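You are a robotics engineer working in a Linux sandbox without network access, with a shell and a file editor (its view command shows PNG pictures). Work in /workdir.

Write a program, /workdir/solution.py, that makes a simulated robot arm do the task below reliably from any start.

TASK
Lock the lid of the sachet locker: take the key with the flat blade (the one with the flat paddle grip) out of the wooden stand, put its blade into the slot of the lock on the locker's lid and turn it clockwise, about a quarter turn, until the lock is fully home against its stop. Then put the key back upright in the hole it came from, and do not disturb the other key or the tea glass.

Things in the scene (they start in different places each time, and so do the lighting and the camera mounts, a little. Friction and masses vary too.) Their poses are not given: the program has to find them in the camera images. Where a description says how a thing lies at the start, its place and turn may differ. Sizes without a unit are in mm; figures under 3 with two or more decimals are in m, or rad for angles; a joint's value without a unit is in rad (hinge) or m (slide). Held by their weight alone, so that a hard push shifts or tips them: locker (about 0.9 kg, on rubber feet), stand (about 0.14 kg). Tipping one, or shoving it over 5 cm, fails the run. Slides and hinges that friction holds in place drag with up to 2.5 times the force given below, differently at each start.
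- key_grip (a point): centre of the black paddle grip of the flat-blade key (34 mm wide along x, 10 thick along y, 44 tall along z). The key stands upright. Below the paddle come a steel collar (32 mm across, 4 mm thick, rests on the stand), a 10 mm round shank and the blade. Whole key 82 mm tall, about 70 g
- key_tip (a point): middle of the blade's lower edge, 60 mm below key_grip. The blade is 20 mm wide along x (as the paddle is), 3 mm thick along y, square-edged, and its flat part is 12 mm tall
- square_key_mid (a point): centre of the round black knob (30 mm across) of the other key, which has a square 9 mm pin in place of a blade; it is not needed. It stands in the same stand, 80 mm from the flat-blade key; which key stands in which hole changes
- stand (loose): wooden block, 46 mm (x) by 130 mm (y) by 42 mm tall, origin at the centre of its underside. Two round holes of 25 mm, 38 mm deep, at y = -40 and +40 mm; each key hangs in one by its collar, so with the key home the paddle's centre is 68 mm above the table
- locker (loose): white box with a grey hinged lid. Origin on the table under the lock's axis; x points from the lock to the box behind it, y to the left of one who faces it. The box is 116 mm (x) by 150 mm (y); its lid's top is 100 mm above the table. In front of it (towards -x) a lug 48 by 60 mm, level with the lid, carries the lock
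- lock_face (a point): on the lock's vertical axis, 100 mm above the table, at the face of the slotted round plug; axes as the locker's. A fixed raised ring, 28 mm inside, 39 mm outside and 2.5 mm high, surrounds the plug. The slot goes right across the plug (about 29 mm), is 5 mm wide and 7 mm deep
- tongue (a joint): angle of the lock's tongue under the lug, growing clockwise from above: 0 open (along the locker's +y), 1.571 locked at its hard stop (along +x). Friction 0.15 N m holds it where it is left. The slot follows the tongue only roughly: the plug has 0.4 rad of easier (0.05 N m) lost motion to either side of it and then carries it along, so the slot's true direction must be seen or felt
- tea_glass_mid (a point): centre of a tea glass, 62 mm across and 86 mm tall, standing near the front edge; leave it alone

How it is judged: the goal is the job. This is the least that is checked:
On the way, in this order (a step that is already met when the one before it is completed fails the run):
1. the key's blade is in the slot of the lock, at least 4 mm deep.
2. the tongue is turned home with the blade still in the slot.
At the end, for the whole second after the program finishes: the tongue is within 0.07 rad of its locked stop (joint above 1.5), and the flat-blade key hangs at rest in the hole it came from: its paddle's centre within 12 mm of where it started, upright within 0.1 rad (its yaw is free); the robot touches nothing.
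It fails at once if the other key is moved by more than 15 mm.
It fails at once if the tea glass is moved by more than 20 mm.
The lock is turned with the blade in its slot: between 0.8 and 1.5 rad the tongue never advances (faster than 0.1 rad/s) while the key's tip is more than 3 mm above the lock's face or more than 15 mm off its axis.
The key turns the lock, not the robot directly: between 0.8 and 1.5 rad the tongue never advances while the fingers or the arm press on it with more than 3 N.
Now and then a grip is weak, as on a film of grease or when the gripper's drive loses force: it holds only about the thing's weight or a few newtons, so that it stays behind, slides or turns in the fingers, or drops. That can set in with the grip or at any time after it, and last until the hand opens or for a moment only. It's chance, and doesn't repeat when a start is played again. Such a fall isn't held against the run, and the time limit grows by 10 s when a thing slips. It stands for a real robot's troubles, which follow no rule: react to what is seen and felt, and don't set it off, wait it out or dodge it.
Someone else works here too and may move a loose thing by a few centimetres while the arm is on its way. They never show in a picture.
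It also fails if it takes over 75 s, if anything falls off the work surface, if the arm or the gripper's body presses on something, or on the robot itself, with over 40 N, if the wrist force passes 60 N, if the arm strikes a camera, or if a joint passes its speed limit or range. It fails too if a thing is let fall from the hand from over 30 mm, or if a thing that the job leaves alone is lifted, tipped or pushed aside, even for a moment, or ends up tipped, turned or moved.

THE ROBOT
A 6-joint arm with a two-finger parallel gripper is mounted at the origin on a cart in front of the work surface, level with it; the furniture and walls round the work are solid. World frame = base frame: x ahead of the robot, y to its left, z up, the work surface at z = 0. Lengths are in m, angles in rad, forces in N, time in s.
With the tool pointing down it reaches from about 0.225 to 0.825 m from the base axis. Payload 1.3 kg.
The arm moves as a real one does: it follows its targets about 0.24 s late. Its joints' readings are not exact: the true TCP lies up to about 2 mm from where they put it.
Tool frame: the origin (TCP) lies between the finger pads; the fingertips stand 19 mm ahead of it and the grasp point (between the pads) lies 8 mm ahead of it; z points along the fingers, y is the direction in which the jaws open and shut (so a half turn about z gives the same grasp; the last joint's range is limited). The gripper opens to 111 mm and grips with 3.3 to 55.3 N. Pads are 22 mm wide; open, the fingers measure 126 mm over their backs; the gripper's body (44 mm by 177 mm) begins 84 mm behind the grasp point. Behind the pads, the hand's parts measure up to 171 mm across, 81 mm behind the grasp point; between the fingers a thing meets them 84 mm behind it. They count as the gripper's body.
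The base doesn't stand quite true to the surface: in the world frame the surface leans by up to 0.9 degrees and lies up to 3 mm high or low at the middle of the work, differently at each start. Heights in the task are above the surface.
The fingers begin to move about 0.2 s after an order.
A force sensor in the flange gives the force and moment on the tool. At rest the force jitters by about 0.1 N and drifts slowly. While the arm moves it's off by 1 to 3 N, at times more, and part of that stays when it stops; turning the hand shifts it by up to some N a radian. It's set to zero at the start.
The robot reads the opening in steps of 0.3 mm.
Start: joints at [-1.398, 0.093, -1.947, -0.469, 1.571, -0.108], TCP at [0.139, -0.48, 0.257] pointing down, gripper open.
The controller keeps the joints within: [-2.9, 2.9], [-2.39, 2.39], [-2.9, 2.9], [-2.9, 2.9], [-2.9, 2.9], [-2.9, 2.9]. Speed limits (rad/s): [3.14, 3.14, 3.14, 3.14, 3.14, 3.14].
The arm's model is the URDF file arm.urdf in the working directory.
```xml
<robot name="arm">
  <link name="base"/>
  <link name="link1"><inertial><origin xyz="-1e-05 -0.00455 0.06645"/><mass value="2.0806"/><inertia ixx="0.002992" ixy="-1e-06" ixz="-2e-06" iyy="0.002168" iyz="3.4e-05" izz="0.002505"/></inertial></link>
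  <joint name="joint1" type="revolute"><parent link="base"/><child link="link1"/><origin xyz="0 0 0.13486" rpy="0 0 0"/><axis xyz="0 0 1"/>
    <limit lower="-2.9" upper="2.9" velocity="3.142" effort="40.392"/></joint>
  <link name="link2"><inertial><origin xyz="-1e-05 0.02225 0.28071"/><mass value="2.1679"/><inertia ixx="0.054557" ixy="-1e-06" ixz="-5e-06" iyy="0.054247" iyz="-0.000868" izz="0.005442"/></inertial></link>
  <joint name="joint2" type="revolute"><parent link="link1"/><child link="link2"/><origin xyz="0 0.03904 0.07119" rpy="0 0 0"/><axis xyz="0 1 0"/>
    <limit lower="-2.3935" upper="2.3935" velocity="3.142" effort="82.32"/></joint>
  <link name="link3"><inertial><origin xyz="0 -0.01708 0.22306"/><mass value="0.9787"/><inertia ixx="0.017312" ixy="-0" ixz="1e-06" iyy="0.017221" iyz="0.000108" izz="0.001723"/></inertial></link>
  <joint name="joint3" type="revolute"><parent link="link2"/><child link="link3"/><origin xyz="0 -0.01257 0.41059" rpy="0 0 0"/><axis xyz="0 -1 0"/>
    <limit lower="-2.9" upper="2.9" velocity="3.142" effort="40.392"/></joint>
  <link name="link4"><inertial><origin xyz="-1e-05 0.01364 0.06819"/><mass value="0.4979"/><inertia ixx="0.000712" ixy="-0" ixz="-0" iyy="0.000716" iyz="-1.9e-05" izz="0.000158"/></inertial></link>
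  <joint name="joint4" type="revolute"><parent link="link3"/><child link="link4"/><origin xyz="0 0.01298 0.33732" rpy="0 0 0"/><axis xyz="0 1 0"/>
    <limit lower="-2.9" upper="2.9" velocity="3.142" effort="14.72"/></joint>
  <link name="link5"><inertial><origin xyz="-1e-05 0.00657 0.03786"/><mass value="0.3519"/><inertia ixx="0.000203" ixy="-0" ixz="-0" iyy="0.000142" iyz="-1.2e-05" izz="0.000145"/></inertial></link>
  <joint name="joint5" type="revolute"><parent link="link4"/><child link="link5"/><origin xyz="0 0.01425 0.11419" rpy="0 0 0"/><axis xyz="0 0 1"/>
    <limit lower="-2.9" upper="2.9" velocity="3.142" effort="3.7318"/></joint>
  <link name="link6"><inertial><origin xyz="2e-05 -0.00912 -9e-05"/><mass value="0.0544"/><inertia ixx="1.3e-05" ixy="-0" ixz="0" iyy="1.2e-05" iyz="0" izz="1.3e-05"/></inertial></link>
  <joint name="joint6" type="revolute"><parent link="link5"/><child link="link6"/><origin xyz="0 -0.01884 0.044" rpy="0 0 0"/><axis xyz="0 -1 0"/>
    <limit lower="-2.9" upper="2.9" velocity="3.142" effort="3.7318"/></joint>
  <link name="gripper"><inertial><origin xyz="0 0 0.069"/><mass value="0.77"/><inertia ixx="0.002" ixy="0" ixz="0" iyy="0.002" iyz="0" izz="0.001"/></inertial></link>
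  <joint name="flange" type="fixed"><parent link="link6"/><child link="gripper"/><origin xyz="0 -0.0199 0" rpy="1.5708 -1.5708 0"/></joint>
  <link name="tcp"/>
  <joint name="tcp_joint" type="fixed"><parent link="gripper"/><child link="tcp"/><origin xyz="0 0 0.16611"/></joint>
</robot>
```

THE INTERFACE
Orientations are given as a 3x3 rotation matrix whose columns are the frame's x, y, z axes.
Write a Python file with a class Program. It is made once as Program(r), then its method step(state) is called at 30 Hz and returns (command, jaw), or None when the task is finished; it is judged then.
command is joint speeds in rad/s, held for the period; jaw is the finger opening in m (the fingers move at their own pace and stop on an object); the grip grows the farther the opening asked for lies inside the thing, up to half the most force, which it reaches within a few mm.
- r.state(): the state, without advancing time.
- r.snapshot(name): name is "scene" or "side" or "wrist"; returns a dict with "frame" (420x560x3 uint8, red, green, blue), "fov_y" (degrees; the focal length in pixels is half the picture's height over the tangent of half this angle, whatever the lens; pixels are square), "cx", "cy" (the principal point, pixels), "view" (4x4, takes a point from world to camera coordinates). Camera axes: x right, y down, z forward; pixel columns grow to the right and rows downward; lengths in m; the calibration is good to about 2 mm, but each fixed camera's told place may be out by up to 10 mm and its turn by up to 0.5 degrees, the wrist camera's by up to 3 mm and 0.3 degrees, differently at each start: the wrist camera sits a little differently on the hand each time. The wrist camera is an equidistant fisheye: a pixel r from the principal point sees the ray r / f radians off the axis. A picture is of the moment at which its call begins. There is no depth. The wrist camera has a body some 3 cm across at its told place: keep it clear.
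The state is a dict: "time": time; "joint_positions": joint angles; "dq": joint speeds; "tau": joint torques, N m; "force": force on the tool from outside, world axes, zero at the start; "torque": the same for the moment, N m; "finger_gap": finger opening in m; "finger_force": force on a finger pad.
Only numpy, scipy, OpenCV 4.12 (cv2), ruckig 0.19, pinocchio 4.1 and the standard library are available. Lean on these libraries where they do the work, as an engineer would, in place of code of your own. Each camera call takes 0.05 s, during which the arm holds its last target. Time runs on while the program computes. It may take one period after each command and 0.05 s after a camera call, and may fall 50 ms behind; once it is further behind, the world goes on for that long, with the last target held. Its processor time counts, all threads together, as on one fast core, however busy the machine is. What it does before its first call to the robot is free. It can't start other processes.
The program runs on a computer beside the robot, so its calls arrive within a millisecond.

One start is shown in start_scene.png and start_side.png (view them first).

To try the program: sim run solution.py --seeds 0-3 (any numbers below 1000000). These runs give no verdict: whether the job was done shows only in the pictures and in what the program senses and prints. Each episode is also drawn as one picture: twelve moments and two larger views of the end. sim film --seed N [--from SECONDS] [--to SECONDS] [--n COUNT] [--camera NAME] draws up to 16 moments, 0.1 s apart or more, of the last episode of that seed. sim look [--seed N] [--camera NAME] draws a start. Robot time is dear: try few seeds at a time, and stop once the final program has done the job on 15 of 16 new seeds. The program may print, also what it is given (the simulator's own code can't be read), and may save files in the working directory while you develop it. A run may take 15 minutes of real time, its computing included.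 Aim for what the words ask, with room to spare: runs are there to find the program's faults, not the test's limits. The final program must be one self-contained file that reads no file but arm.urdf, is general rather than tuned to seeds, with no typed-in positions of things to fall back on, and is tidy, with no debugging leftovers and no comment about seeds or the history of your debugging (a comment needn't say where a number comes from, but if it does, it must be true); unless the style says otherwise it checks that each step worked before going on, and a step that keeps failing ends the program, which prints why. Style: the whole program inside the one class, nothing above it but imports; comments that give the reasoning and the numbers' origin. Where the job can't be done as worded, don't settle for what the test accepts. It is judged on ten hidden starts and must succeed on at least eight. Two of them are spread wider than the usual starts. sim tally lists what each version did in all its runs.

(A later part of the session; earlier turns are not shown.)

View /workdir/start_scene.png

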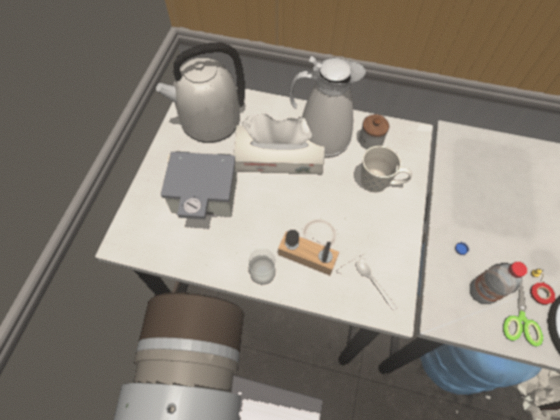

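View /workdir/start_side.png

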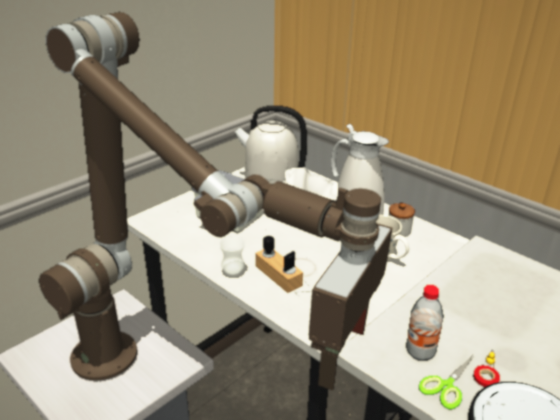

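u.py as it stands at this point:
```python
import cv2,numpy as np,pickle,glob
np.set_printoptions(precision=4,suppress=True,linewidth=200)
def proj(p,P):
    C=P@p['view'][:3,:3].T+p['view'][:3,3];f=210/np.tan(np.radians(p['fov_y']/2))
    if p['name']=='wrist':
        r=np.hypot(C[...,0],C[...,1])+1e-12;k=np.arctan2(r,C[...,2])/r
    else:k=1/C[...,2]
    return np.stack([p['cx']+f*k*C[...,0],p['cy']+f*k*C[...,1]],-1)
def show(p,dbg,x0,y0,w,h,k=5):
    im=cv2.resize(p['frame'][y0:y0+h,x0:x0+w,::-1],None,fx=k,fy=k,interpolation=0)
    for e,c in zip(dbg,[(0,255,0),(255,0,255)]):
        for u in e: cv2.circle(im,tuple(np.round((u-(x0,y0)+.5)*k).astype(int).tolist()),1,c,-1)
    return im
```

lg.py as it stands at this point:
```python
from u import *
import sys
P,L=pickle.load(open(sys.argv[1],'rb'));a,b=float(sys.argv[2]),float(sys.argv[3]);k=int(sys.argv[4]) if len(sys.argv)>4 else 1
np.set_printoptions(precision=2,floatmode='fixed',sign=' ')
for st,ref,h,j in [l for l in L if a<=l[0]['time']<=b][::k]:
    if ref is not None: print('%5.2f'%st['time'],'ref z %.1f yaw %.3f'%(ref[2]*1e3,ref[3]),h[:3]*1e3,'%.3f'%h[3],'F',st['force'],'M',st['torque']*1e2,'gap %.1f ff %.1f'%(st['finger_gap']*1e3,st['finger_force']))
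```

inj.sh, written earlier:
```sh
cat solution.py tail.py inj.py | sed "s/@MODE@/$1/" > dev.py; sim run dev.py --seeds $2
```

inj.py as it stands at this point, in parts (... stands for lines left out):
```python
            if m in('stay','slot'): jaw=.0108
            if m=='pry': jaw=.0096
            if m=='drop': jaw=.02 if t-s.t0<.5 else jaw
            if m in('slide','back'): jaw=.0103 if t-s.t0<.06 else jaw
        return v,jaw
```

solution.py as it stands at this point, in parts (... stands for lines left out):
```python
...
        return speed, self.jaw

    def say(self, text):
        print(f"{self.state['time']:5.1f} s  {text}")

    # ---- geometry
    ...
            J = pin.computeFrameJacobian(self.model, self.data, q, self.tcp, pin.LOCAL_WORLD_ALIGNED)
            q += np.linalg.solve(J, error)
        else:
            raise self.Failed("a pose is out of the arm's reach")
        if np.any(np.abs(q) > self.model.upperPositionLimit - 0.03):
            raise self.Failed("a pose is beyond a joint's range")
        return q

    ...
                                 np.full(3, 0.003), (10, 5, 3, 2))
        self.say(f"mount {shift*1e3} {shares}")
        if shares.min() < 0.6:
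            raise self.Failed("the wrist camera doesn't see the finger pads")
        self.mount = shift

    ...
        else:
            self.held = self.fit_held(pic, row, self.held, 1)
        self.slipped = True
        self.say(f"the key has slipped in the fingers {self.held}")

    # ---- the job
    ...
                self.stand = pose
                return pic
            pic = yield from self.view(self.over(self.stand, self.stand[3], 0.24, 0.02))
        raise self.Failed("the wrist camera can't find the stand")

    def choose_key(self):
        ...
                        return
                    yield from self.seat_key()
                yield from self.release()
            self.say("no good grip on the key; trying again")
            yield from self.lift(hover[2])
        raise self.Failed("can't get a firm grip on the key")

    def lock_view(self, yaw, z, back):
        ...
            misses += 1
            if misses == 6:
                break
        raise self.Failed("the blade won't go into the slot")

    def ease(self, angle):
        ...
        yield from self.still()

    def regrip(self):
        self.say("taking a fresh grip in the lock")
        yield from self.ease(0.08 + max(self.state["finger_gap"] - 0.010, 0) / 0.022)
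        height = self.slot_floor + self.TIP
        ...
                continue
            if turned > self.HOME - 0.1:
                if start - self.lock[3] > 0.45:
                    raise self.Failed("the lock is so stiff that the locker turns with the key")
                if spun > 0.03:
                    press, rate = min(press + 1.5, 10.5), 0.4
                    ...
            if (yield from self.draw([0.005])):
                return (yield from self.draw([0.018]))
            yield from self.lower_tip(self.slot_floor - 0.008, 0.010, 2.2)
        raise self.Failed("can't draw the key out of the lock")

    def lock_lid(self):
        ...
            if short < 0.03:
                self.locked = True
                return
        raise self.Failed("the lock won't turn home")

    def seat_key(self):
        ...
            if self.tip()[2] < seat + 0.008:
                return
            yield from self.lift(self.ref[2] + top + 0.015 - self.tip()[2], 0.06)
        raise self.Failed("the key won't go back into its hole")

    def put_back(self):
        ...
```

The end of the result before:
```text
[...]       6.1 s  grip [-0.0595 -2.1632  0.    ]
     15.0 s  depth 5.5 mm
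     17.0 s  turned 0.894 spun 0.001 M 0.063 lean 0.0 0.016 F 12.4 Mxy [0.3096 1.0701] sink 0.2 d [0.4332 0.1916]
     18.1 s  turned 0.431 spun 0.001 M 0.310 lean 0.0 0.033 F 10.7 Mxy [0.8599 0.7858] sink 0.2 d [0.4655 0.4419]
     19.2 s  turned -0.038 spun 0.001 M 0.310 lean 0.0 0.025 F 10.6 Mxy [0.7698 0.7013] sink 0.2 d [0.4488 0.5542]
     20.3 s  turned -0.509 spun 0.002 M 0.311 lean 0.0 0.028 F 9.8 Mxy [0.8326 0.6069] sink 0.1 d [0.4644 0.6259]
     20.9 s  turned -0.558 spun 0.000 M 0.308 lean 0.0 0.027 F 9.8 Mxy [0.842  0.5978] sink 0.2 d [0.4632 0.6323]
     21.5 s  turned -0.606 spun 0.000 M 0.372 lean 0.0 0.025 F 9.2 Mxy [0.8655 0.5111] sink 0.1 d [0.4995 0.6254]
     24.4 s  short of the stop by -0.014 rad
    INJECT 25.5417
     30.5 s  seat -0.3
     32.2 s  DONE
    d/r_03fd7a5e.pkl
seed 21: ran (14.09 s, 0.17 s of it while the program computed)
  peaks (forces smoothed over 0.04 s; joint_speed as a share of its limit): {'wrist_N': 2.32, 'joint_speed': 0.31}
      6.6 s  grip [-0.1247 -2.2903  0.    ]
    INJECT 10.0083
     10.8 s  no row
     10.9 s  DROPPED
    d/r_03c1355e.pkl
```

```bash
cd /workdir; python3 -c "
from u import *
P,L=pickle.load(open('d/r_03c1355e.pkl','rb'));cv2.imwrite('m.png',cv2.resize(np.hstack([P[-2]['frame'],P[-1]['frame']])[...,::-1],None,fx=1.6,fy=1.6))"
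sed -i 's/jaw=.0103 if t-s.t0<.06 else jaw/jaw=.0105 if st["finger_force"]>1 and not hasattr(s,"z0") else (setattr(s,"z0",1) or jaw)/' inj.py
sed -i 's/jaw=.0105 if st.*/jaw=.0104 if t-s.t0<float(D) else jaw/; s/^_Q=Program/_Q=Program;D=.15/' inj.py
F='grep -v -e key.\[ -e drawn -e turned -e stand.\[ -e lock.\[ -e mount -e slot.\[ -e ^1.run -e printed'
sh inj.sh slide 24 > o.txt 2>&1; $F o.txt | cut -c1-150 | head -30;  python3 lg.py d/r_0380efdc.pkl 9.8 10.6 | cut -c1-10,100-
```

View /workdir/m.png

```text
seed 24: ran (13.49 s, 0.16 s of it while the program computed)
  peaks (forces smoothed over 0.04 s; joint_speed as a share of its limit): {'wrist_N': 2.46, 'joint_speed': 0.32}; upsets: ['locker was moved 35 mm a
      6.0 s  grip [-1.0612 -2.2977  0.    ]
      6.8 s  held 0.0 ff 27.6 gap 9.8
      7.6 s  held 0.1 ff 27.6 gap 9.8
    INJECT 9.825
     10.3 s  DROPPED
    d/r_0380efdc.pkl
 9.82 ref .49] gap 9.8 ff 27.6
 9.86 ref .17] gap 9.8 ff 27.6
 9.89 ref .12] gap 9.8 ff 27.6
 9.93 ref .47] gap 9.8 ff 27.6
 9.96 ref   6.24] gap 9.8 ff 27.6
 9.99 ref .81] gap 9.8 ff 27.6
10.03 ref .05] gap 9.8 ff 27.6
10.06 ref .55] gap 10.2 ff 0.0
10.09 ref .28] gap 10.2 ff 0.1
10.12 ref .24] gap 10.2 ff 0.0
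10.16 ref .66] gap 10.5 ff 0.0
10.19 ref .42] gap 10.5 ff 0.0
10.22 ref .37] gap 8.5 ff 0.0
10.26 ref .37] gap 5.1 ff 0.0
10.29 ref .66] gap 2.4 ff 0.0
10.32 ref .77] gap 1.4 ff 0.0
10.36 ref .59] gap 0.7 ff 0.0
10.39 ref   5.87] gap 0.3 ff 0.0
10.43 ref .57] gap 0.3 ff 0.0
10.46 ref .97] gap 0.3 ff 0.0
10.49 ref .68] gap 0.3 ff 0.0
10.53 ref .97] gap 0.3 ff 0.0
10.56 ref .80] gap 0.3 ff 0.0
10.59 ref .00] gap 0.3 ff 0.0
```

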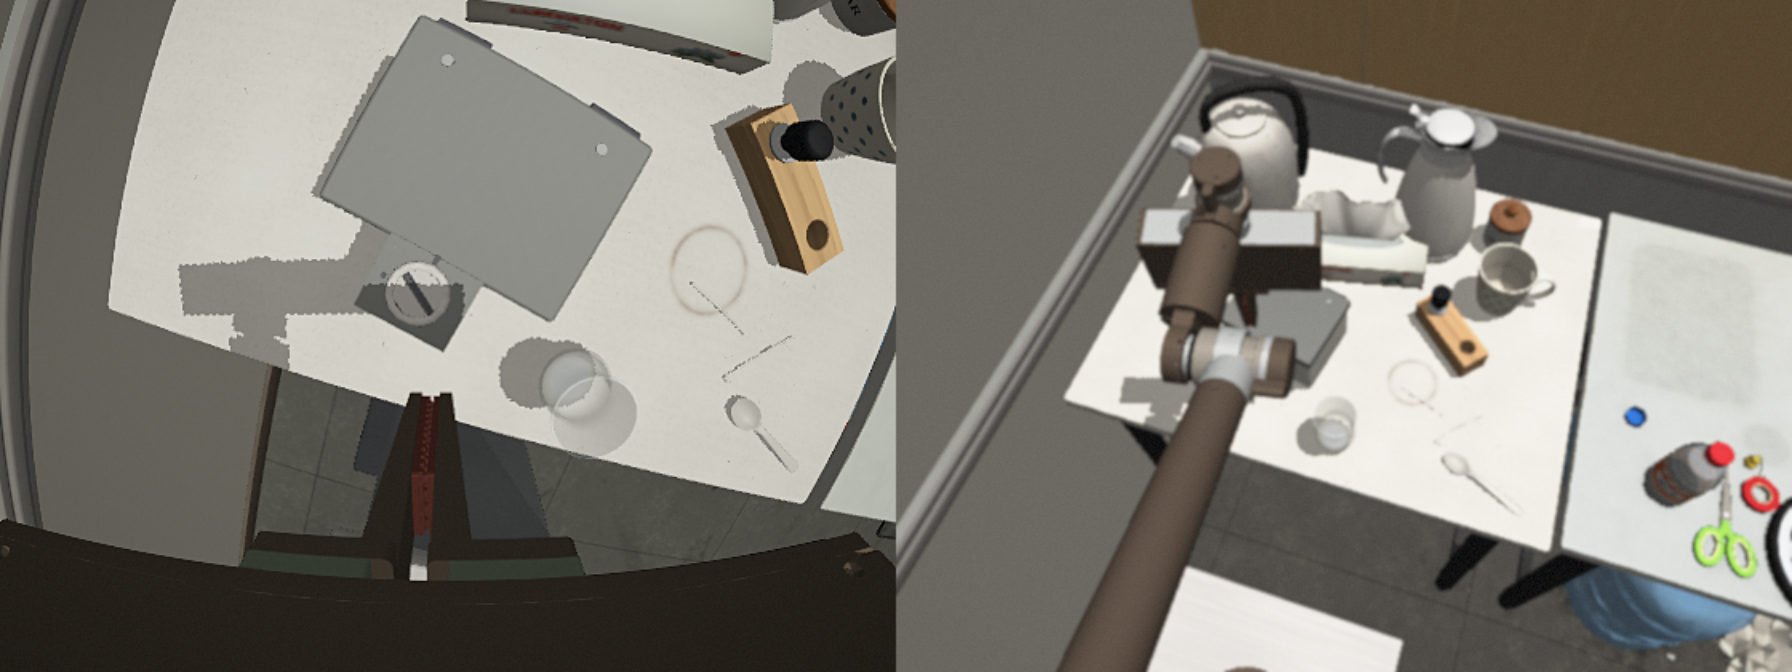

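```bash
cd /workdir; cp solution.py old.py; cat > solution.py <<'E'
import itertools

import cv2
import numpy as np
import pinocchio as pin
from ruckig import InputParameter, Ruckig, Synchronization, Trajectory
from scipy.ndimage import map_coordinates
from scipy.optimize import least_squares


class Program:
    """Takes the flat-blade key from its stand, locks the locker with it and puts it back.

    The scene camera gives rough places. Everything precise comes from fitting outlines in the
    wrist camera's pictures just before each contact, as things may be moved meanwhile. Contacts
    are made by feel. The job is one generator, which yields a joint target (or None, to hold)
    every period.

    Units are m, rad, N and s. The "hand" frame is the tool frame turned so that z points up and x
    to the wrist camera's side. A hand pose is (x, y, z, yaw, pitch), a thing's is (x, y, z, yaw).
    """

    class Failed(Exception):
        """A step cannot be done; the message says why."""

    class Lost(Exception):
        """The key is not where the program left it."""

    DT = 1 / 30

    # The arm's servos start out aimed at the given start, even while the joints rest a little off it.
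    START = np.array([-1.398, 0.093, -1.947, -0.469, 1.571, -0.108])
    # Most of the servos' delay is a first-order lag of 0.18 s; this lead cancels two thirds of it.
    LEAD = 0.12
    # Joint friction (N m) and the servos' integral gains (N m / rad s), from torques in step tests.
    FRICTION = np.array([1.6, 5.7, 2.9, 0.95, 0.12, 0.12])
    INTEGRAL_GAIN = np.array([1900, 4600, 2350, 1900, 500, 500])

    # From the task's description.
    TIP = 0.060  # the blade's lower edge, below the paddle's centre
    STAND_TOP = 0.042
    KEY_HOME = 0.068  # the paddle's centre above the table, with the key in its hole
    LOCK_TOP = 0.100
    # The slot's yaw from the locker's x axis with the tongue at its stop, where the tongue points
    # along that axis and the plug is its lost motion further clockwise.
    HOME = -0.4

    # Measured in wrist pictures: the radius of the ring's outline, and the place of the two bright
    # rivets on the lid, which give the locker's yaw and, by their spacing, its height.
    RING = 0.0189
    RIVET = (0.1258, 0.0499)

    GRIP = 0.002  # TCP above the paddle's centre: a deep grip, the fingertips 5 mm above the collar
    CARRY = 0.125  # height of the carried key's tip: over the locker, the glass and the other key

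    def __init__(self, r):
        self.r = r
        self.model = pin.buildModelFromUrdf("arm.urdf")
        self.data = self.model.createData()
        self.tcp = self.model.getFrameId("tcp")
        self.state, self.history = None, []

        self.sent = self.START.copy()  # the servos' target: the sum of all commands so far
        self.q = self.START.copy()  # the joints that give self.ref
        self.ref = None  # the hand pose aimed at
        self.jaw = 0.111
        self.unloaded = None  # force and torque readings from before the latest contact
        self.press = self.lean = self.swing = 0.0  # see brace()

        self.mount = np.zeros(3)  # correction of the wrist camera's place, see calibrate()
        self.stand = self.lock = None  # poses: the stand's origin, the lock's face
        self.side = None  # sign of y of the key's hole in the stand
        self.slot_floor = None
        self.held = None  # the key in the hand: (x, z, pitch), or None
        self.slipped = False
        self.locked = False

        # Solids are sets of corners; only their convex hull matters. The paddle's edges are rounded.
        self.paddle = np.vstack([self.box((-x, x), (-y, y), (-z, z))
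                                 for x, y, z in ((.017, .003, .020), (.015, .005, .020), (.015, .003, .022))])
        self.collar = self.cylinder(0.016, (-0.026, -0.022))
        self.blade = self.box((-0.011, 0.011), (-0.002, 0.002), (-0.026, -0.061))
        self.script = self.job()

    def step(self, state):
        self.state = state
        self.history.append(state)
        try:
            q = next(self.script)
        except StopIteration:
            return None
        except self.Failed as why:
            self.say(f"stopped: {why}")
            return None
        target = (self.q if q is None else q) + self.brace()
        speed = np.clip((target - self.sent) / self.DT, -2.8, 2.8)
        self.sent += speed * self.DT
        return speed, self.jaw

    def say(self, text):
        print(f"{self.state['time']:5.1f} s  {text}")

    # ---------------------------------------------------------------- geometry

    @staticmethod
    def frame(x, y, z, yaw=0.0, pitch=0.0):
        T = np.eye(4)
        T[:3, :3] = pin.rpy.rpyToMatrix(0.0, float(pitch), float(yaw))
        T[:3, 3] = x, y, z
        return T

    @staticmethod
    def apply(T, points):
        return points @ T[:3, :3].T + T[:3, 3]

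    @staticmethod
    def box(xs, ys, zs):
        return np.array(list(itertools.product(xs, ys, zs)), float)

    @staticmethod
    def cylinder(radius, zs, x=0.0, y=0.0, n=32):
        a = np.arange(n) * 2 * np.pi / n
        return np.vstack([np.c_[x + radius * np.cos(a), y + radius * np.sin(a), np.full(n, z)] for z in zs])

    @staticmethod
    def grid(*axes):
        return np.stack(np.meshgrid(*axes, indexing="ij"), -1).reshape(-1, len(axes))

    @staticmethod
    def nearest(angle, to, period=np.pi):
        return angle + period * np.round((to - angle) / period)

    def key_in_hand(self, held):
        return self.frame(held[0], 0, held[1], 0, held[2])

    def hole(self):
        """Where the paddle's centre is when the key hangs in its hole."""
        return self.apply(self.frame(*self.stand), np.array([0, 0.04 * self.side, self.KEY_HOME]))

    def tip(self):
        """Where the held key's tip is."""
        return self.apply(self.frame(*self.here()) @ self.key_in_hand(self.held), np.array([0, 0, -self.TIP]))

    @staticmethod
    def over(place, yaw, z, back=0.0):
        """The hand pose above a place. Stepping back puts the place in view beyond the fingers."""
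        return np.array([place[0] - back * np.cos(yaw), place[1] - back * np.sin(yaw), z, yaw, 0.0])

    def tip_over(self, place, yaw, z, back=0.0):
        """The hand pose that holds the key upright with its tip above a place."""
        key = self.frame(*self.over(place, yaw, z + self.TIP, back))
        return np.r_[(key @ np.linalg.inv(self.key_in_hand(self.held)))[:3, 3], yaw, -self.held[2]]

    # ---------------------------------------------------------------- arm and gripper

    def hand(self, q):
        pin.framesForwardKinematics(self.model, self.data, q)
        return self.data.oMf[self.tcp].homogeneous @ np.diag([1.0, -1.0, -1.0, 1.0])

    def jacobian(self, q):
        return pin.computeFrameJacobian(self.model, self.data, q, self.tcp, pin.LOCAL_WORLD_ALIGNED)

    def here(self, q=None):
        """The hand's pose at joints q, or as measured."""
        T = self.hand(self.state["joint_positions"] if q is None else q)
        yaw = np.arctan2(-T[0, 1], T[1, 1])
        if self.ref is not None:
            yaw = self.nearest(yaw, self.ref[3], 2 * np.pi)
        return np.r_[T[:3, 3], yaw, np.arctan2(-T[2, 0], T[2, 2])]

    def aim(self, pose):
        """Make a nearby pose the target and return its joints, by Newton's method."""
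        goal, q = self.frame(*pose), self.q.copy()
        for _ in range(8):
            T = self.hand(q)
            error = np.r_[goal[:3, 3] - T[:3, 3], pin.log3(goal[:3, :3] @ T[:3, :3].T)]
            if np.abs(error).max() < 1e-6:
                break
            q += np.linalg.solve(self.jacobian(q), error)
        else:
            raise self.Failed("a pose is out of the arm's reach")
        if np.any(np.abs(q) > self.model.upperPositionLimit - 0.03):
            raise self.Failed("a pose is beyond a joint's range")
        self.q, self.ref = q, np.array(pose, float)
        return q

    def feel(self, name, periods):
        return np.mean([s[name] for s in self.history[-periods:]], axis=0)

    def load(self, name, periods=2):
        """The force or torque that the latest contact has added."""
        return self.feel(name, periods) - self.unloaded[name]

    def unstick(self):
        """Return a function that gives target offsets to start the joints off in given directions.

        A joint that reverses sticks until its servo has integrated enough error to overcome the
        friction, and meanwhile the others take the hand 3 to 4 mm off its line. A short pulse on
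        the target supplies that integral at once; 85 % of it, so as not to overshoot.
        """
        gravity = pin.computeGeneralizedGravity(self.model, self.data, self.state["joint_positions"])
        torque = np.clip(self.feel("tau", 2) - gravity, -1.3 * self.FRICTION, 1.3 * self.FRICTION)

        def pulse(direction):
            wanted = np.where(direction != 0, direction * self.FRICTION, torque)
            push = np.clip(wanted - torque, -0.7 * self.FRICTION, 0.7 * self.FRICTION)
            torque[:] += push
            return 0.85 * push / self.INTEGRAL_GAIN / self.DT

        return pulse

    def brace(self):
        """Joint offsets that hold the locker still through the key, while self.press is set.

        A stiff tongue takes more torque than the locker's feet resist by themselves. Pressing down
        with self.press adds friction, and a push to the locker's right, at the lock, which lies in
        front of the feet, opposes the clockwise twist. The push is made by joint 5, whose servo
        is soft, and is read from the moment, as the force reading shifts when the hand turns.
        """
        J = self.jacobian(self.q)
        left = np.array([-np.sin(self.lock[3]), np.cos(self.lock[3])])
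        if self.press:
            lack = self.press - self.load("force")[2]
            if self.tip()[2] < self.slot_floor - 0.0012:  # the locker rocks, or the key slides up
                lack = min(lack, -1.0)
            self.lean = np.clip(self.lean + 2.5 * lack * self.DT, 0, 14)
            moment = self.load("torque")
            aside = np.array([-moment[1], moment[0]]) / 0.228  # the flange is this far above the tip
            # The second term bounds the whole sideways force, for when the blade wedges in the slot.
            lack = 0.45 * self.press - max(left @ aside, 0.65 * np.linalg.norm(aside))
            self.swing = np.clip(self.swing + 0.025 * lack * self.DT, 0, 0.08)
        else:
            self.lean, self.swing = 0.75 * self.lean, 0.75 * self.swing
        offset = -self.lean * J[2] / (self.INTEGRAL_GAIN / 4)  # the divisor is about each joint's stiffness
        offset[4] = -self.swing * np.sign(J[:2, 4] @ left)
        return offset

    def wait(self, seconds):
        for _ in range(round(seconds / self.DT)):
            yield None

    def still(self):
        """Wait, for about a second at most, until the hand has stopped."""
        yield from self.wait(0.1)
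        for _ in range(30):
            moved = np.abs(self.here() - self.here(self.history[-3]["joint_positions"]))
            if moved[:3].max() < 0.0004 and moved[3] < 0.004:
                break
            yield None

    def settle(self, tolerance):
        """Wait until the hand is on its target in x and y, helping the joints that stuck short."""
        yield from self.still()
        error = self.q - self.state["joint_positions"]
        pulse, direction = self.unstick(), np.sign(error) * (np.abs(error) > 0.001)
        for _ in range(30):
            if np.abs(self.here() - self.ref)[:2].max() < tolerance:
                break
            yield self.q + 0.7 * pulse(direction)

    def move(self, pose, speed=0.35, spin=1.8, stop=None):
        """Move the hand in a straight line. Returns False if stop() cut the move short."""
        plan, path = InputParameter(5), Trajectory(5)
        plan.current_position, plan.target_position = list(self.ref), list(pose)
        plan.max_velocity = [speed] * 3 + [spin] * 2
        plan.max_acceleration = [0.7] * 3 + [4.0] * 2
        plan.max_jerk = [3.0] * 3 + [25.0] * 2
        plan.synchronization = Synchronization.Phase
        Ruckig(5).calculate(plan, path)
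        pulse = self.unstick()
        for t in np.arange(self.DT, path.duration + self.DT, self.DT):
            before = self.q
            change = self.aim(path.at_time(min(t, path.duration))[0]) - before
            yield self.q + self.LEAD * change / self.DT + pulse(np.sign(change) * (np.abs(change) > 2e-6))
            if self.held is not None and self.state["finger_gap"] < 0.005:
                raise self.Lost
            if stop and stop():
                return False
        return True

    def rise(self, height, speed=0.2):
        yield from self.move(self.ref + (0, 0, height, 0, 0), speed)

    def lower(self, depth, speed, limit):
        """Go down until the upward force has grown by limit. Returns whether it has."""
        self.unloaded = {name: self.feel(name, 5) for name in ("force", "torque")}

        def touching():
            return self.load("force")[2] > limit

        yield from self.move(self.ref - (0, 0, depth, 0, 0), speed, stop=touching)
        for _ in range(12):  # the arm is still following
            if touching():
                yield self.aim(np.r_[self.ref[:2], self.here()[2], self.ref[3:]])
                return True
            yield None
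        return False

    def set_jaw(self, gap):
        self.jaw = gap
        yield from self.wait(0.35)
        for _ in range(45):
            if abs(self.state["finger_gap"] - self.history[-3]["finger_gap"]) < 0.0002:
                break
            yield None

    def release(self, gap):
        self.held = None
        yield from self.set_jaw(gap)

    def poor_grip(self):
        """A sound grip reads 27 N on the 10 mm paddle and hasn't slipped."""
        return self.slipped or self.feel("finger_force", 3) < 15 or self.state["finger_gap"] > 0.0115

    # ---------------------------------------------------------------- pictures

    def snap(self, name):
        state = self.r.state()
        pic = dict(self.r.snapshot(name), fisheye=name == "wrist", gap=state["finger_gap"],
                   hand=self.hand(state["joint_positions"]))
        return self.develop(pic)

    def develop(self, pic):
        """Add the fields in which edges are sought: ratios and logarithms, which shade hardly alters."""
        pic["focal"] = pic["frame"].shape[0] / 2 / np.tan(np.radians(pic["fov_y"]) / 2)
        r, g, b = cv2.split(np.float32(pic["frame"]))
        pic["bare"] = np.log(np.maximum(np.maximum(r, g), b) + 10)
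        pic["light"] = pic["bare"].copy()  # the same, less what the hand hides
        pic["wood"] = (r + g - 2 * b) / (r + g + 2 * b + 40)
        pic["red"] = (r - g) / (r + g + 10)
        if pic["fisheye"]:
            H, half = pic["hand"], pic["gap"] / 2
            pic["view"] = pic["view"] @ H @ self.frame(*self.mount) @ np.linalg.inv(H)
            self.hide(pic, H, self.box((-0.06, 0.024), (-0.09, 0.09), [0.075]))  # the gripper's body
            for s in (1, -1):  # the fingers, from tip to root
                tip = self.box((-0.012, 0.012), (s * (half - 0.001), s * (half + 0.008)), [-0.020])
                root = self.box((-0.014, 0.014), (s * (half - 0.001), s * (half + 0.016)), [0.075])
                self.hide(pic, H, np.vstack([tip, root]))
            if self.held is not None:
                for solid in (self.paddle, self.collar, self.blade):
                    self.hide(pic, H @ self.key_in_hand(self.held), solid)
        return pic

    def hide(self, pic, T, solid):
        mask = np.zeros(pic["light"].shape, np.uint8)
        uv = self.project(pic, self.apply(T, self.outline(pic, T, solid, 0.005)[0]))
        cv2.fillPoly(mask, [np.int32(np.round(uv))], 1)
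        mask = cv2.dilate(mask, None) > 0
        pic["light"][mask] = pic["wood"][mask] = np.nan

    def project(self, pic, points):
        c = self.apply(pic["view"], points)
        if pic["fisheye"]:
            r = np.hypot(c[..., 0], c[..., 1]) + 1e-12
            scale = np.arctan2(r, c[..., 2]) / r
        else:
            scale = 1 / c[..., 2]
        return c[..., :2] * (pic["focal"] * scale)[..., None] + (pic["cx"], pic["cy"])

    @staticmethod
    def sample(field, uv):
        return map_coordinates(field, (uv[..., 1], uv[..., 0]), order=1, cval=np.nan)

    def outline(self, pic, T, solid, spacing):
        """Points along the silhouette of a solid placed at T, and its direction there, in the solid's frame."""
        c = self.apply(pic["view"] @ T, solid)
        hull = solid[cv2.convexHull(np.float32(c[:, :2] / c[:, 2:]), returnPoints=False)[:, 0]]
        points, along = [], []
        for a, b in zip(hull, np.roll(hull, -1, 0)):
            length = np.linalg.norm(b - a)
            n = max(1, int(length / spacing))
            points.append(a + (np.arange(n)[:, None] + 0.5) / n * (b - a))
            along.append(np.tile((b - a) / length, (n, 1)))
        return np.vstack(points), np.vstack(along)

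    def fit(self, pic, parts, place, start, spread, reaches):
        """Adjust x until the silhouettes of a thing at place(x) lie on edges in the picture.

        A part is (solid, field that is higher inside it, least step at its edge, spacing of samples).
        Each round seeks edges up to so many pixels, its reach, across the silhouette; spread is how
        far x is likely to be from start. Returns x and, for each part, the share of its visible
        silhouette that lies on an edge.
        """
        x = start = np.array(start, float)
        spread = np.array(spread)
        for reach in reaches:
            T = place(x)
            offsets = np.arange(-reach - 1, reach + 1.01, 0.25)
            found, shares = [], []
            for solid, field, least, spacing in parts:
                points, along = self.outline(pic, T, solid, spacing)
                uv = self.project(pic, self.apply(T, points))
                tangent = self.project(pic, self.apply(T, points + 1e-4 * along)) - uv
                normal = tangent[:, ::-1] * (1, -1) / np.linalg.norm(tangent, axis=1)[:, None]
                profile = self.sample(field, uv[:, None] + offsets[:, None] * normal[:, None])
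                fall = profile[:, :-8] - profile[:, 8:]  # over two pixels, outwards
                visible = np.isfinite(fall).all(1)
                fall = np.nan_to_num(fall)
                best = fall.max(1, keepdims=True)
                near = np.abs(np.arange(fall.shape[1]) - fall.argmax(1)[:, None]) <= 5
                weight = np.maximum(fall - 0.6 * best, 0) * near + 1e-12
                shift = weight @ offsets[4:-4] / weight.sum(1)  # centroid of the steepest fall
                good = visible & (best[:, 0] > least)
                found.append((points[good], normal[good], (uv + shift[:, None] * normal)[good]))
                shares.append((good & (np.abs(shift) < 1.2)).sum() / max(visible.sum(), len(visible) / 3))
            points, normal, edge = map(np.vstack, zip(*found))

            def misfit(x):
                gap = self.project(pic, self.apply(place(x), points)) - edge
                return np.r_[(gap * normal).sum(1), 0.3 * (x - start) / spread]

            # The robust loss discounts the edges of shadows and of other things.
            x = least_squares(misfit, x, x_scale=spread, loss="cauchy", f_scale=0.25 * reach, max_nfev=6).x
        return x, np.array(shares)

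    def contrast(self, pic, poses, bright, dark, full):
        """For each pose of a thing and each pair of its points: how much brighter the first is, -1 to 1."""
        c, s = np.cos(poses[:, 3:]), np.sin(poses[:, 3:])
        values = []
        for p in (bright, dark):
            turned = np.stack([c * p[:, 0] - s * p[:, 1], s * p[:, 0] + c * p[:, 1], 0 * c + p[:, 2]], -1)
            values.append(self.sample(pic["light"], self.project(pic, turned + poses[:, None, :3])))
        return np.nan_to_num(np.clip((values[0] - values[1]) / full, -1, 1))

    # ---------------------------------------------------------------- finding things

    def calibrate(self):
        """Correct the wrist camera's place from where it sees the two red finger pads.

        Its told place may be 3 mm out, and the blade has only 1 mm to spare on each side of the slot.
        The pads' visible size was fitted to wrist pictures.
        """
        pic = self.snap("wrist")
        half = pic["gap"] / 2
        pads = [(self.box((-0.01, 0.01), (s * half, s * (half + 0.0025)), (-0.015, 0.035)), pic["red"], 0.08, 0.001)
                for s in (1, -1)]
        self.mount, shares = self.fit(pic, pads, lambda x: pic["hand"] @ self.frame(*x), np.zeros(3),
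                                      [0.003] * 3, (10, 5, 3, 2))
        if shares.min() < 0.6:
            raise self.Failed("the wrist camera doesn't see the finger pads")

    def spot_stand(self, pic, xs, ys):
        """Rough pose of the stand: the stand-sized patch that is yellower than the table, or None."""
        plan = self.sample(pic["wood"], self.project(pic, self.grid(xs, ys, [0.03]))).reshape(len(xs), len(ys))
        wood = cv2.morphologyEx(np.uint8(plan > np.nanmedian(plan) + 0.11), cv2.MORPH_OPEN, np.ones((3, 3)))
        bridge = np.ones((round(0.014 / (xs[1] - xs[0])),) * 2)  # the keys may cut the patch in pieces
        count, labels = cv2.connectedComponents(cv2.dilate(wood, bridge))
        pose, least = None, 50
        for label in range(1, count):
            i, j = np.nonzero((labels == label) & (wood > 0))
            (x, y), (a, b), angle = cv2.minAreaRect(np.float32(np.c_[xs[i], ys[j]] * 1000))
            miss = abs(max(a, b) - 135) + abs(min(a, b) - 55)  # mm; the sides add a little to the top
            if miss < least:
                yaw = self.nearest(np.radians(angle) + (np.pi / 2 if a > b else 0), 0.0)
                pose, least = np.array([x / 1000, y / 1000, 0.0, yaw]), miss
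        return pose

    def lid_score(self, pic, poses):
        """How well each pose of the lock shows an even lid, darker than its surroundings and the plug."""

        def rim(inset):  # the outline of the lid and the lug
            return np.vstack([self.box(np.linspace(0.035, 0.132, 5), (inset - 0.076, 0.076 - inset), [0]),
                              self.box([0.024 + inset], (-0.065, -0.045, 0.045, 0.065), [0]),
                              self.box([0.143 - inset], (-0.06, -0.02, 0.02, 0.06), [0]),
                              self.box((-0.016, 0.005), (inset - 0.030, 0.030 - inset), [0])])

        inside = rim(0.006)
        outline = self.contrast(pic, poses, rim(-0.012), inside, 0.4)
        plug = self.contrast(pic, poses, self.cylinder(0.012, [0], n=len(inside)), inside, 0.3)
        uneven = np.abs(self.contrast(pic, poses, np.tile((0.08, 0, 0), (len(inside), 1)), inside, 0.3))
        return (outline + plug - uneven).mean(1)

    def spot_lock(self, pic, xs, ys):
        """Rough pose of the lock: a bright disc with the lid beside it, or None."""
        poses = self.grid(xs, ys, [self.LOCK_TOP], [0.0])
        disc = self.contrast(pic, poses, self.cylinder(0.014, [0], n=12), self.cylinder(0.023, [0], n=12), 0.3)
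        disc = disc.mean(1) - disc.std(1)
        best, yaws = np.argsort(-disc)[:100], np.arange(-np.pi, np.pi, 0.08)
        poses = np.repeat(poses[best], len(yaws), 0)
        poses[:, 3] = np.tile(yaws, len(best))
        score = self.lid_score(pic, poses) + np.repeat(disc[best], len(yaws))
        return poses[score.argmax()] if score.max() > 0.8 else None

    def see_stand(self, pic):
        """Pose of the stand in a wrist picture, or None."""
        last, span = self.stand, np.arange(-0.14, 0.14, 0.002)
        rough = self.spot_stand(pic, last[0] + span, last[1] + span)
        starts = [last] if rough is None else [np.r_[rough[:2], last[2], self.nearest(rough[3], last[3])], last]
        block = [(self.box((-0.023, 0.023), (-0.065, 0.065), (0, self.STAND_TOP)), pic["wood"], 0.06, 0.002)]
        for start in starts:
            pose, share = self.fit(pic, block, lambda x: self.frame(*x), start, [.01, .01, .003, .1], (12, 6, 3, 2))
            if share[0] > 0.55:
                return pose
        return None

    def see_key(self, pic, place, yaws):
        """Pose of an upright paddle near a place, or None. The round knob matches only half of its outline."""
        paddle = [(self.paddle, -pic["light"], 0.25, 0.002)]
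        fits = [self.fit(pic, paddle, lambda x: self.frame(x[0], x[1], place[2], x[2]), [*place[:2], yaw],
                         [0.005, 0.005, 0.3], (10, 5, 3, 2)) for yaw in yaws]
        x, share = max(fits, key=lambda fit: fit[1][0])
        return np.r_[x[:2], place[2], self.nearest(x[2], self.stand[3])] if share[0] > 0.65 else None

    def see_lock(self, pic, radius, turn):
        """Pose of the lock in a wrist picture, within radius and turn of the last one, or None."""
        last, span = self.lock, np.arange(-radius, radius, 0.002)
        poses = self.grid(last[0] + span, last[1] + span, [last[2]], [0.0])
        score = self.contrast(pic, poses, self.cylinder(0.0165, [0], n=20), self.cylinder(0.0215, [0], n=20), 0.15)
        ring = [(self.cylinder(self.RING, [0.001]), pic["light"], 0.1, 0.002)]
        xy, share = self.fit(pic, ring, lambda x: self.frame(*x, last[2]), poses[score.mean(1).argmax(), :2],
                             [0.01, 0.01], (6, 3, 2))
        if share[0] < 0.6:
            return None

        # The ring fixes a line of sight. Search along that, and in yaw, for the rivets.
        centre = np.r_[xy, last[2]]
        sight = np.linalg.inv(pic["view"])[:3, 3] - centre
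        rise, yaw = self.grid(np.arange(-0.010, 0.0101, 0.002), last[3] + np.arange(-turn, turn, 0.008)).T
        poses = np.c_[centre + np.outer(rise, sight / sight[2]), yaw]
        x, y = self.RIVET
        on, around = (np.vstack([self.cylinder(r, [0], x, s * y, 8) for s in (1, -1)]) for r in (0.0022, 0.0048))
        score = self.contrast(pic, poses, on, around, 0.2).mean(1)
        best = np.argsort(-score)[:200]
        start = poses[best[np.argmax(score[best] + 0.3 * self.lid_score(pic, poses[best]))]]
        rivets = [(self.cylinder(0.0033, [0], x, s * y, 12), pic["light"], 0.1, 0.002) for s in (1, -1)]
        pose, shares = self.fit(pic, ring + rivets, lambda x: self.frame(*x), start, [.01, .01, .005, .1], (2, 2, 2))
        return pose if shares[0] > 0.6 and shares[1:].max() > 0.5 else None

    def see_slot(self, pic):
        """Pose of the slot in a wrist picture, with x along it, or None."""
        lock, along = self.lock, np.linspace(-0.011, 0.011, 12)
        poses = self.grid([lock[0]], [lock[1]], [lock[2]], np.arange(0, np.pi, 0.03))
        score = self.contrast(pic, poses, self.box(along, (-0.0045, 0.0045), [0]),
                              self.box(along, (-0.001, 0.001), [0]), 0.15).mean(1)

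        def place(x):
            return self.frame(*lock[:3], x[0]) @ self.frame(0, x[1], 0)

        slot = [(self.box((-0.0135, 0.0135), (-0.0025, 0.0025), [0]), -pic["light"], 0.1, 0.001)]
        x, share = self.fit(pic, slot, place, [poses[score.argmax(), 3], 0], [0.1, 0.001], (3, 2, 2))
        # Of its two directions, take the one that lies between open and locked.
        return np.r_[place(x)[:3, 3], self.nearest(x[0], lock[3] + np.pi / 4)] if share[0] > 0.45 else None

    def paddle_end(self, pic, held):
        """The pixel at which a key so held would show its paddle's lower end."""
        uv = self.project(pic, self.apply(pic["hand"] @ self.key_in_hand(held), self.paddle))
        return uv[np.argsort(uv[:, 1])[:2]].mean(0)

    def see_paddle_end(self, pic):
        """The row of the held paddle's lower end, or None. Any slip of the key moves it."""
        column, row = np.int32(np.round(self.paddle_end(pic, (0, -self.GRIP, 0))))
        # Each row's brightest pixel, so that the narrower dark slot isn't taken for more paddle.
        light = cv2.blur(pic["bare"][row - 45:row + 45, column - 5:column + 6], (3, 1)).max(1)
        dark = np.median(light[52:70]) + 0.3 - light
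        total = np.r_[0, np.cumsum(np.where(dark > 0, 1, -2))]
        start = np.argmin(total[:np.argmax(total - np.minimum.accumulate(total)) + 1])  # of the longest dark run
        if start == 0 or dark[start] <= 0:
            return None
        # One row is taken off for the paddle's rounded corners.
        return row - 45 + start - dark[start] / (dark[start] - dark[start - 1]) - 1

    def fit_held(self, pic, row, held, free):
        """The key's pose in the hand, with component free adjusted to put the paddle's end in this row."""

        def with_value(value):
            return np.r_[held[:free], value, held[free + 1:]]

        fit = least_squares(lambda value: self.paddle_end(pic, with_value(value))[1] - row, held[free], x_scale=0.01)
        return with_value(fit.x)

    def check_held(self, pic):
        if pic["gap"] < 0.005:
            raise self.Lost
        row = self.see_paddle_end(pic)
        if row is None or abs(row - self.paddle_end(pic, self.held)[1]) < 2:  # it is steady to half a pixel
            return
        if self.press:  # standing on the slot's floor the key's height is known, so it has pivoted
            height = self.slot_floor + self.TIP - pic["hand"][2, 3]
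            self.held = self.fit_held(pic, row, np.array([self.held[0], height, 0.0]), 2)
        else:  # otherwise the loads are along the key, so it has slid
            self.held = self.fit_held(pic, row, self.held, 1)
        self.slipped = True
        self.say("the key has slipped in the fingers")

    def look(self):
        """Take a wrist picture at rest; every one also checks the held key."""
        yield from self.still()
        pic = self.snap("wrist")
        if self.held is not None:
            self.check_held(pic)
        return pic

    def view(self, pose, speed=0.35):
        yield from self.move(pose, speed)
        return (yield from self.look())

    def find_stand(self, pose):
        """Look for the stand from this hand pose, or else from higher up. Returns the picture."""
        for pose in (pose, self.over(self.stand, self.stand[3], 0.25, 0.02)):
            pic = yield from self.view(pose)
            seen = self.see_stand(pic)
            if seen is not None:
                self.stand = seen
                return pic
        raise self.Failed("the wrist camera can't find the stand")

    def find_slot(self, views):
        """Look from each (yaw, height of the tip, step back) in turn until the lock and its slot show."""
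        for yaw, z, back in views:
            pose = self.tip_over(self.lock, yaw, z, back)
            pose[1] = min(pose[1], self.lock[1])  # a wall may be close on the locker's left
            pic = yield from self.view(pose)
            seen = self.see_lock(pic, 0.075, np.pi / 2)
            if seen is not None:
                self.lock = seen
                slot = self.see_slot(pic)
                if slot is not None:
                    return slot
        raise self.Failed("the wrist camera can't find the lock's slot")

    def find_slot_closely(self, yaw):
        """Look along the slot, where its walls don't blur its edges, with other views in reserve."""
        return (yield from self.find_slot([(yaw, self.lock[2] + 0.018, 0.025), (yaw, 0.16, 0.04), (0.3, 0.2, 0.02)]))

    # ---------------------------------------------------------------- the steps

    def survey(self):
        """Find the stand and the locker, within the arm's reach over the table, from the start pose."""
        self.calibrate()
        pic = self.snap("scene")
        xs = np.arange(0.22, 0.72, 0.003)
        self.stand = self.spot_stand(pic, xs, np.arange(-0.4, 0.45, 0.003))
        self.lock = self.spot_lock(pic, xs, np.arange(-0.3, 0.37, 0.003))
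        if self.stand is None or self.lock is None:
            raise self.Failed("the scene camera doesn't show both the stand and the locker")
        self.lock[3] = self.nearest(self.lock[3], 0.0)  # the lock is at the locker's front
        self.ref = self.here(self.START)

    def find_key(self):
        """Pose of the flat-blade key, looking in both holes until it is known which is its own."""
        pic = yield from self.find_stand(self.over(self.stand, self.stand[3], 0.21))
        for self.side in [self.side] if self.side else [1, -1]:
            key = self.see_key(pic, self.hole(), self.stand[3] + np.array([-0.7, 0, 0.7, np.pi / 2]))
            if key is not None:
                return key
        raise self.Failed("the flat-blade key isn't upright in the stand, and a fallen key can't be picked up")

    def grip(self, height):
        """Close on the paddle, whose centre is at this height, and note how the key sits in the hand."""
        yield from self.set_jaw(0.0)
        pic = self.snap("wrist")
        row = self.see_paddle_end(pic)
        if row is None or not 0.008 < pic["gap"] < 0.012:
            return False
        self.held = self.fit_held(pic, row, np.array([0, height - pic["hand"][2, 3], 0]), 0)
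        self.slipped = False
        return True

    def draw(self, height, speed):
        """Lift the key a little. Returns whether it came along."""
        yield from self.view(self.ref + (0, 0, height, 0, 0), speed)
        return not self.poor_grip()

    def take_key(self, key):
        for _ in range(6):
            hover = self.over(key, key[3], key[2] + 0.056)  # the fingertips 15 mm above the paddle
            pic = yield from self.find_stand(hover)
            key = self.see_key(pic, self.hole(), [key[3]])
            if key is None:
                key = yield from self.find_key()
                continue
            if np.linalg.norm(key[:2] - self.ref[:2]) > 0.006:  # the stand has been moved
                continue
            yield from self.move(self.over(key, key[3], key[2] + 0.05))
            if not (yield from self.lower(0.05 - self.GRIP, 0.07, 5)):
                yield from self.settle(0.001)
                seen = self.see_key(self.snap("wrist"), key, [key[3]])
                if seen is not None and np.linalg.norm(seen[:2] - key[:2]) < 0.003 and (yield from self.grip(key[2])):
                    # Check with the blade still in the hole, and again just above it.
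                    if (yield from self.draw(0.02, 0.08)) and (yield from self.draw(0.025, 0.1)):
                        self.say("holding the key")
                        return
                    yield from self.seat_key()
                yield from self.release(0.045)
            self.say("no good grip on the key; trying again")
            yield from self.rise(hover[2] - self.ref[2])
        raise self.Failed("can't get a firm grip on the key")

    def insert(self, slot):
        asides = [0, 0, 0.001, -0.001, 0.002, -0.002]  # across the slot, for each try
        for _ in range(9):
            before, slot = slot, (yield from self.find_slot_closely(slot[3]))
            if np.linalg.norm(slot[:2] - before[:2]) > 0.008 or abs(slot[3] - self.ref[3]) > 0.2:
                continue  # the locker has been moved, so this was a slanting view
            spot, held = self.apply(self.frame(*slot), np.array([0, asides[0], 0])), self.held
            yield from self.move(self.tip_over(spot, slot[3], slot[2] + 0.010))
            yield from self.settle(0.0005)
            seen = self.see_lock((yield from self.look()), 0.004, 0.4)
            if seen is None or np.linalg.norm(seen[:2] - self.lock[:2]) > 0.002 or self.held is not held:
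                continue
            touched = yield from self.lower(0.024, 0.010, 2.2)
            yield from self.look()
            # Heights are good to about 1.5 mm, which tells the face from the floor 7 mm below it.
            depth = slot[2] - self.tip()[2]
            if touched and depth > 0.0035:
                self.slot_floor = self.tip()[2]
                self.say(f"the blade stands in the slot, {depth * 1000:.1f} mm deep")
                return
            self.say("the blade missed the slot")
            yield from self.rise(0.02, 0.06)
            asides.pop(0)
            if not asides:
                break
        raise self.Failed("the blade won't go into the slot")

    def ease(self, angle):
        """Take the load off the key in the slot. The lost motion keeps this from turning the tongue back."""
        self.press = 0.0
        yield from self.move(self.tip_over(self.lock, self.ref[3] + angle, self.tip()[2]), 0.03)
        yield from self.still()

    def regrip(self):
        """Open and close on the key as it stands in the slot, the pads near enough to keep it up."""
        self.say("taking a fresh grip in the lock")
        pried = max(self.state["finger_gap"] - 0.010, 0) / 0.022  # the paddle's twist between the 22 mm pads
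        yield from self.ease(0.08 + pried)
        height = self.slot_floor + self.TIP
        yield from self.release(0.018)
        yield from self.move(self.over(self.lock, self.ref[3], height + self.GRIP), 0.05)
        yield from self.still()
        if not (yield from self.grip(height)):
            raise self.Lost

    def turn(self):
        """Turn clockwise to the stop, in stages, looking after each whether the locker has stayed put."""
        press, spin = 7.5, 0.8  # the locker begins to rock on its front feet at about this force
        drag, first_yaw = None, self.lock[3]
        for _ in range(18):
            if self.poor_grip():
                yield from self.regrip()
            if not self.press:
                self.press = press
                yield from self.wait(0.8)

            # The blade's play and the give of the grip put the hand 0.1 to 0.22 ahead of the slot.
            # So go to just short of the stop, and feel for it from there in small steps.
            left = self.ref[3] - (self.lock[3] + self.HOME - 0.12)
            step = left / np.ceil(left / 0.6) if left > 0.05 else 0.05
            yaw, place = self.lock[3], self.here()[:2]

            def trouble():  # the last means that the locker is sliding
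                return (self.poor_grip() or self.load("torque")[2] > 0.7
                        or np.linalg.norm(self.here()[:2] - place) > 0.003)

            if not (yield from self.move(self.ref - (0, 0, 0, step, 0), spin=spin, stop=trouble)):
                yield self.aim(np.r_[self.ref[:3], self.here()[3], self.ref[4]])
            seen = self.see_lock((yield from self.look()), 0.01, 0.7)
            if seen is not None:
                self.lock = seen
            if self.poor_grip():
                continue

            ahead = self.lock[3] + self.HOME - self.here()[3]
            spun, torque = yaw - self.lock[3], self.load("torque", 4)[2]
            if ahead < 0.1:
                if first_yaw - self.lock[3] > 0.45:  # the box has then swung nearly 4 cm
                    raise self.Failed("the lock is so stiff that the locker turns with the key")
                if spun > 0.03:
                    self.say("the locker turned with the key; holding it harder")
                    press, spin = min(press + 1.5, 10.5), 0.4
                    yield from self.ease(0.15)
            elif drag is None:
                drag = torque
            elif torque > drag + 0.06 or spun > 0.5 * step or ahead > 0.35:
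                break  # at the stop the torque rises or the locker comes along
        yield from self.ease(0.15)

    def withdraw(self):
        for _ in range(4):
            if self.poor_grip():
                yield from self.regrip()
            if (yield from self.draw(0.005, 0.03)):  # the blade is still in the slot
                yield from self.draw(0.018, 0.08)
                if self.tip()[2] < self.lock[2] + 0.005:  # the key has slid down again
                    yield from self.lower(self.tip()[2] - self.slot_floor + 0.008, 0.010, 2.2)
                    continue
                return
            yield from self.lower(self.tip()[2] - self.slot_floor + 0.008, 0.010, 2.2)
        raise self.Failed("can't draw the key out of the lock")

    def lock_lid(self):
        yield from self.rise(self.CARRY - self.tip()[2])
        slot = yield from self.find_slot([(0.3, 0.16, 0.02), (0.8, 0.19, 0.04), (0.0, 0.22, 0.0)])
        for _ in range(3):
            yield from self.insert(slot)
            yield from self.turn()
            yield from self.withdraw()
            # The slot can only lie at HOME if it has carried the tongue to its stop.
            slot = yield from self.find_slot_closely(self.ref[3])
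            short = slot[3] - self.lock[3] - self.HOME
            self.locked = short < 0.03
            if self.locked:
                self.say(f"locked: the slot is seen {abs(short):.3f} rad from its place at the stop")
                return
            self.say(f"the lock is {short:.2f} rad short of its stop")
        raise self.Failed("the lock won't turn home")

    def seat_key(self):
        """Lower the held key into its hole until the collar rests on the stand."""
        for _ in range(5):
            hole, held = self.hole(), self.held
            seat, top = hole[2] - self.TIP, self.stand[2] + self.STAND_TOP
            if self.tip()[2] > top - 0.003:  # line up: the blade has 2 mm to spare on each side
                yield from self.move(self.tip_over(hole, self.ref[3], top + 0.012))
                yield from self.settle(0.0007)
                yield from self.find_stand(self.ref)
                if (np.linalg.norm(self.hole()[:2] - hole[:2]) > 0.0015 or self.held is not held
                        or self.tip()[2] > top + 0.02):
                    continue
            fast = self.tip()[2] - seat - 0.006
            if fast < 0.002 or not (yield from self.lower(fast, 0.04, 3)):
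                yield from self.lower(self.tip()[2] - seat + 0.010, 0.012, 2)
            yield from self.look()
            if self.tip()[2] < seat + 0.008:
                return
            self.say("the blade missed the hole")
            yield from self.rise(top + 0.015 - self.tip()[2], 0.06)
        raise self.Failed("the key won't go back into its hole")

    def put_back(self):
        yield from self.rise(self.CARRY - self.tip()[2])
        yield from self.find_stand(self.tip_over(self.hole(), self.stand[3], self.CARRY, 0.01))
        yield from self.seat_key()
        yield from self.release(0.04)
        pic = yield from self.view(self.ref + (0, 0, 0.065, 0, 0), 0.15)
        key = self.see_key(pic, self.hole(), [self.ref[3]])
        if key is None or np.linalg.norm(key[:2] - self.hole()[:2]) > 0.008:
            raise self.Lost
        self.say(f"done: the key hangs {np.linalg.norm(key[:2] - self.hole()[:2]) * 1000:.1f} mm from its hole's axis")

    def job(self):
        self.survey()
        for _ in range(3):
            try:
                self.jaw = 0.045  # the fingers then pass well clear of the other key
                yield from self.take_key((yield from self.find_key()))
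                if not self.locked:
                    yield from self.lock_lid()
                yield from self.put_back()
                return
            except self.Lost:
                # It may have fallen back into its hole, and can then be taken again.
                self.say("lost the key; looking for it in the stand")
                self.held, self.press = None, 0.0
                yield from self.rise(0.22 - self.ref[2])
        raise self.Failed("the key keeps getting lost")
E
awk 'length>120' solution.py; sed -i 's/D=.15/D=.09/' inj.py
cat > tail2.py <<'E'
_S=Program
class Program(_S):
    def check_held(s,pic):
        h=s.held;super().check_held(pic)
        if s.held is not h: print('   held',s.held)
E
cat tail2.py >> tail.py
(sh inj.sh slide 24; sh inj.sh back 25; sh inj.sh stay 27;  sh inj.sh slot 28; sh inj.sh drop 29) 2>&1 | grep -v -e drawn -e printed -e '^1 run'
```

```text
seed 24: ran (14.2 s, 0.18 s of it while the program computed)
  peaks (forces smoothed over 0.04 s; joint_speed as a share of its limit): {'wrist_N': 2.47, 'joint_speed': 0.32}; upsets: ['locker was moved 35 mm at 9.8 s']
      7.6 s  holding the key
    INJECT 9.8833
     10.3 s  lost the key; looking for it in the stand
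     12.8 s  stopped: the flat-blade key isn't upright in the stand, and a fallen key can't be picked up
    d/r_0380efdc.pkl
seed 25: ran (29.06 s, 0.29 s of it while the program computed)
  peaks (forces smoothed over 0.04 s; joint_speed as a share of its limit): {'wrist_N': 16.69, 'joint_speed': 0.56}
      7.8 s  holding the key
     15.1 s  the blade stands in the slot, 5.5 mm deep
     24.4 s  locked: the slot is seen 0.016 rad from its place at the stop
    INJECT 25.5083
     25.9 s  lost the key; looking for it in the stand
     27.7 s  stopped: the flat-blade key isn't upright in the stand, and a fallen key can't be picked up
    d/r_03fd7a5e.pkl
seed 27: ran (40.33 s, 0.28 s of it while the program computed)
  peaks (forces smoothed over 0.04 s; joint_speed as a share of its limit): {'wrist_N': 10.64, 'joint_speed': 0.45}; upsets: ['locker was moved 32 mm at 16.3 s']
    INJECT 6.175
      6.9 s  the key has slipped in the fingers
       held [-0.0008 -0.0216  0.    ]
      8.5 s  the key has slipped in the fingers
       held [-0.0008 -0.0108  0.    ]
      9.2 s  no good grip on the key; trying again
     14.4 s  holding the key
     21.9 s  the blade stands in the slot, 8.4 mm deep
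     30.6 s  locked: the slot is seen 0.003 rad from its place at the stop
     39.0 s  done: the key hangs 1.8 mm from its hole's axis
    d/r_03e9121e.pkl
seed 28: ran (34.86 s, 0.17 s of it while the program computed)
  peaks (forces smoothed over 0.04 s; joint_speed as a share of its limit): {'wrist_N': 10.87, 'joint_speed': 0.76}
      7.8 s  holding the key
     15.1 s  the blade stands in the slot, 7.8 mm deep
    INJECT 20.8417
     21.7 s  taking a fresh grip in the lock
     25.7 s  locked: the slot is seen 0.005 rad from its place at the stop
     33.5 s  done: the key hangs 1.9 mm from its hole's axis
    d/r_03dcb0fb.pkl
seed 29: ran (14.73 s, 0.2 s of it while the program computed)
  peaks (forces smoothed over 0.04 s; joint_speed as a share of its limit): {'wrist_N': 1.99, 'joint_speed': 0.35}
      7.7 s  holding the key
    INJECT 9.9
     10.9 s  lost the key; looking for it in the stand
     13.4 s  stopped: the flat-blade key isn't upright in the stand, and a fallen key can't be picked up
    d/r_03fedfd3.pkl
```

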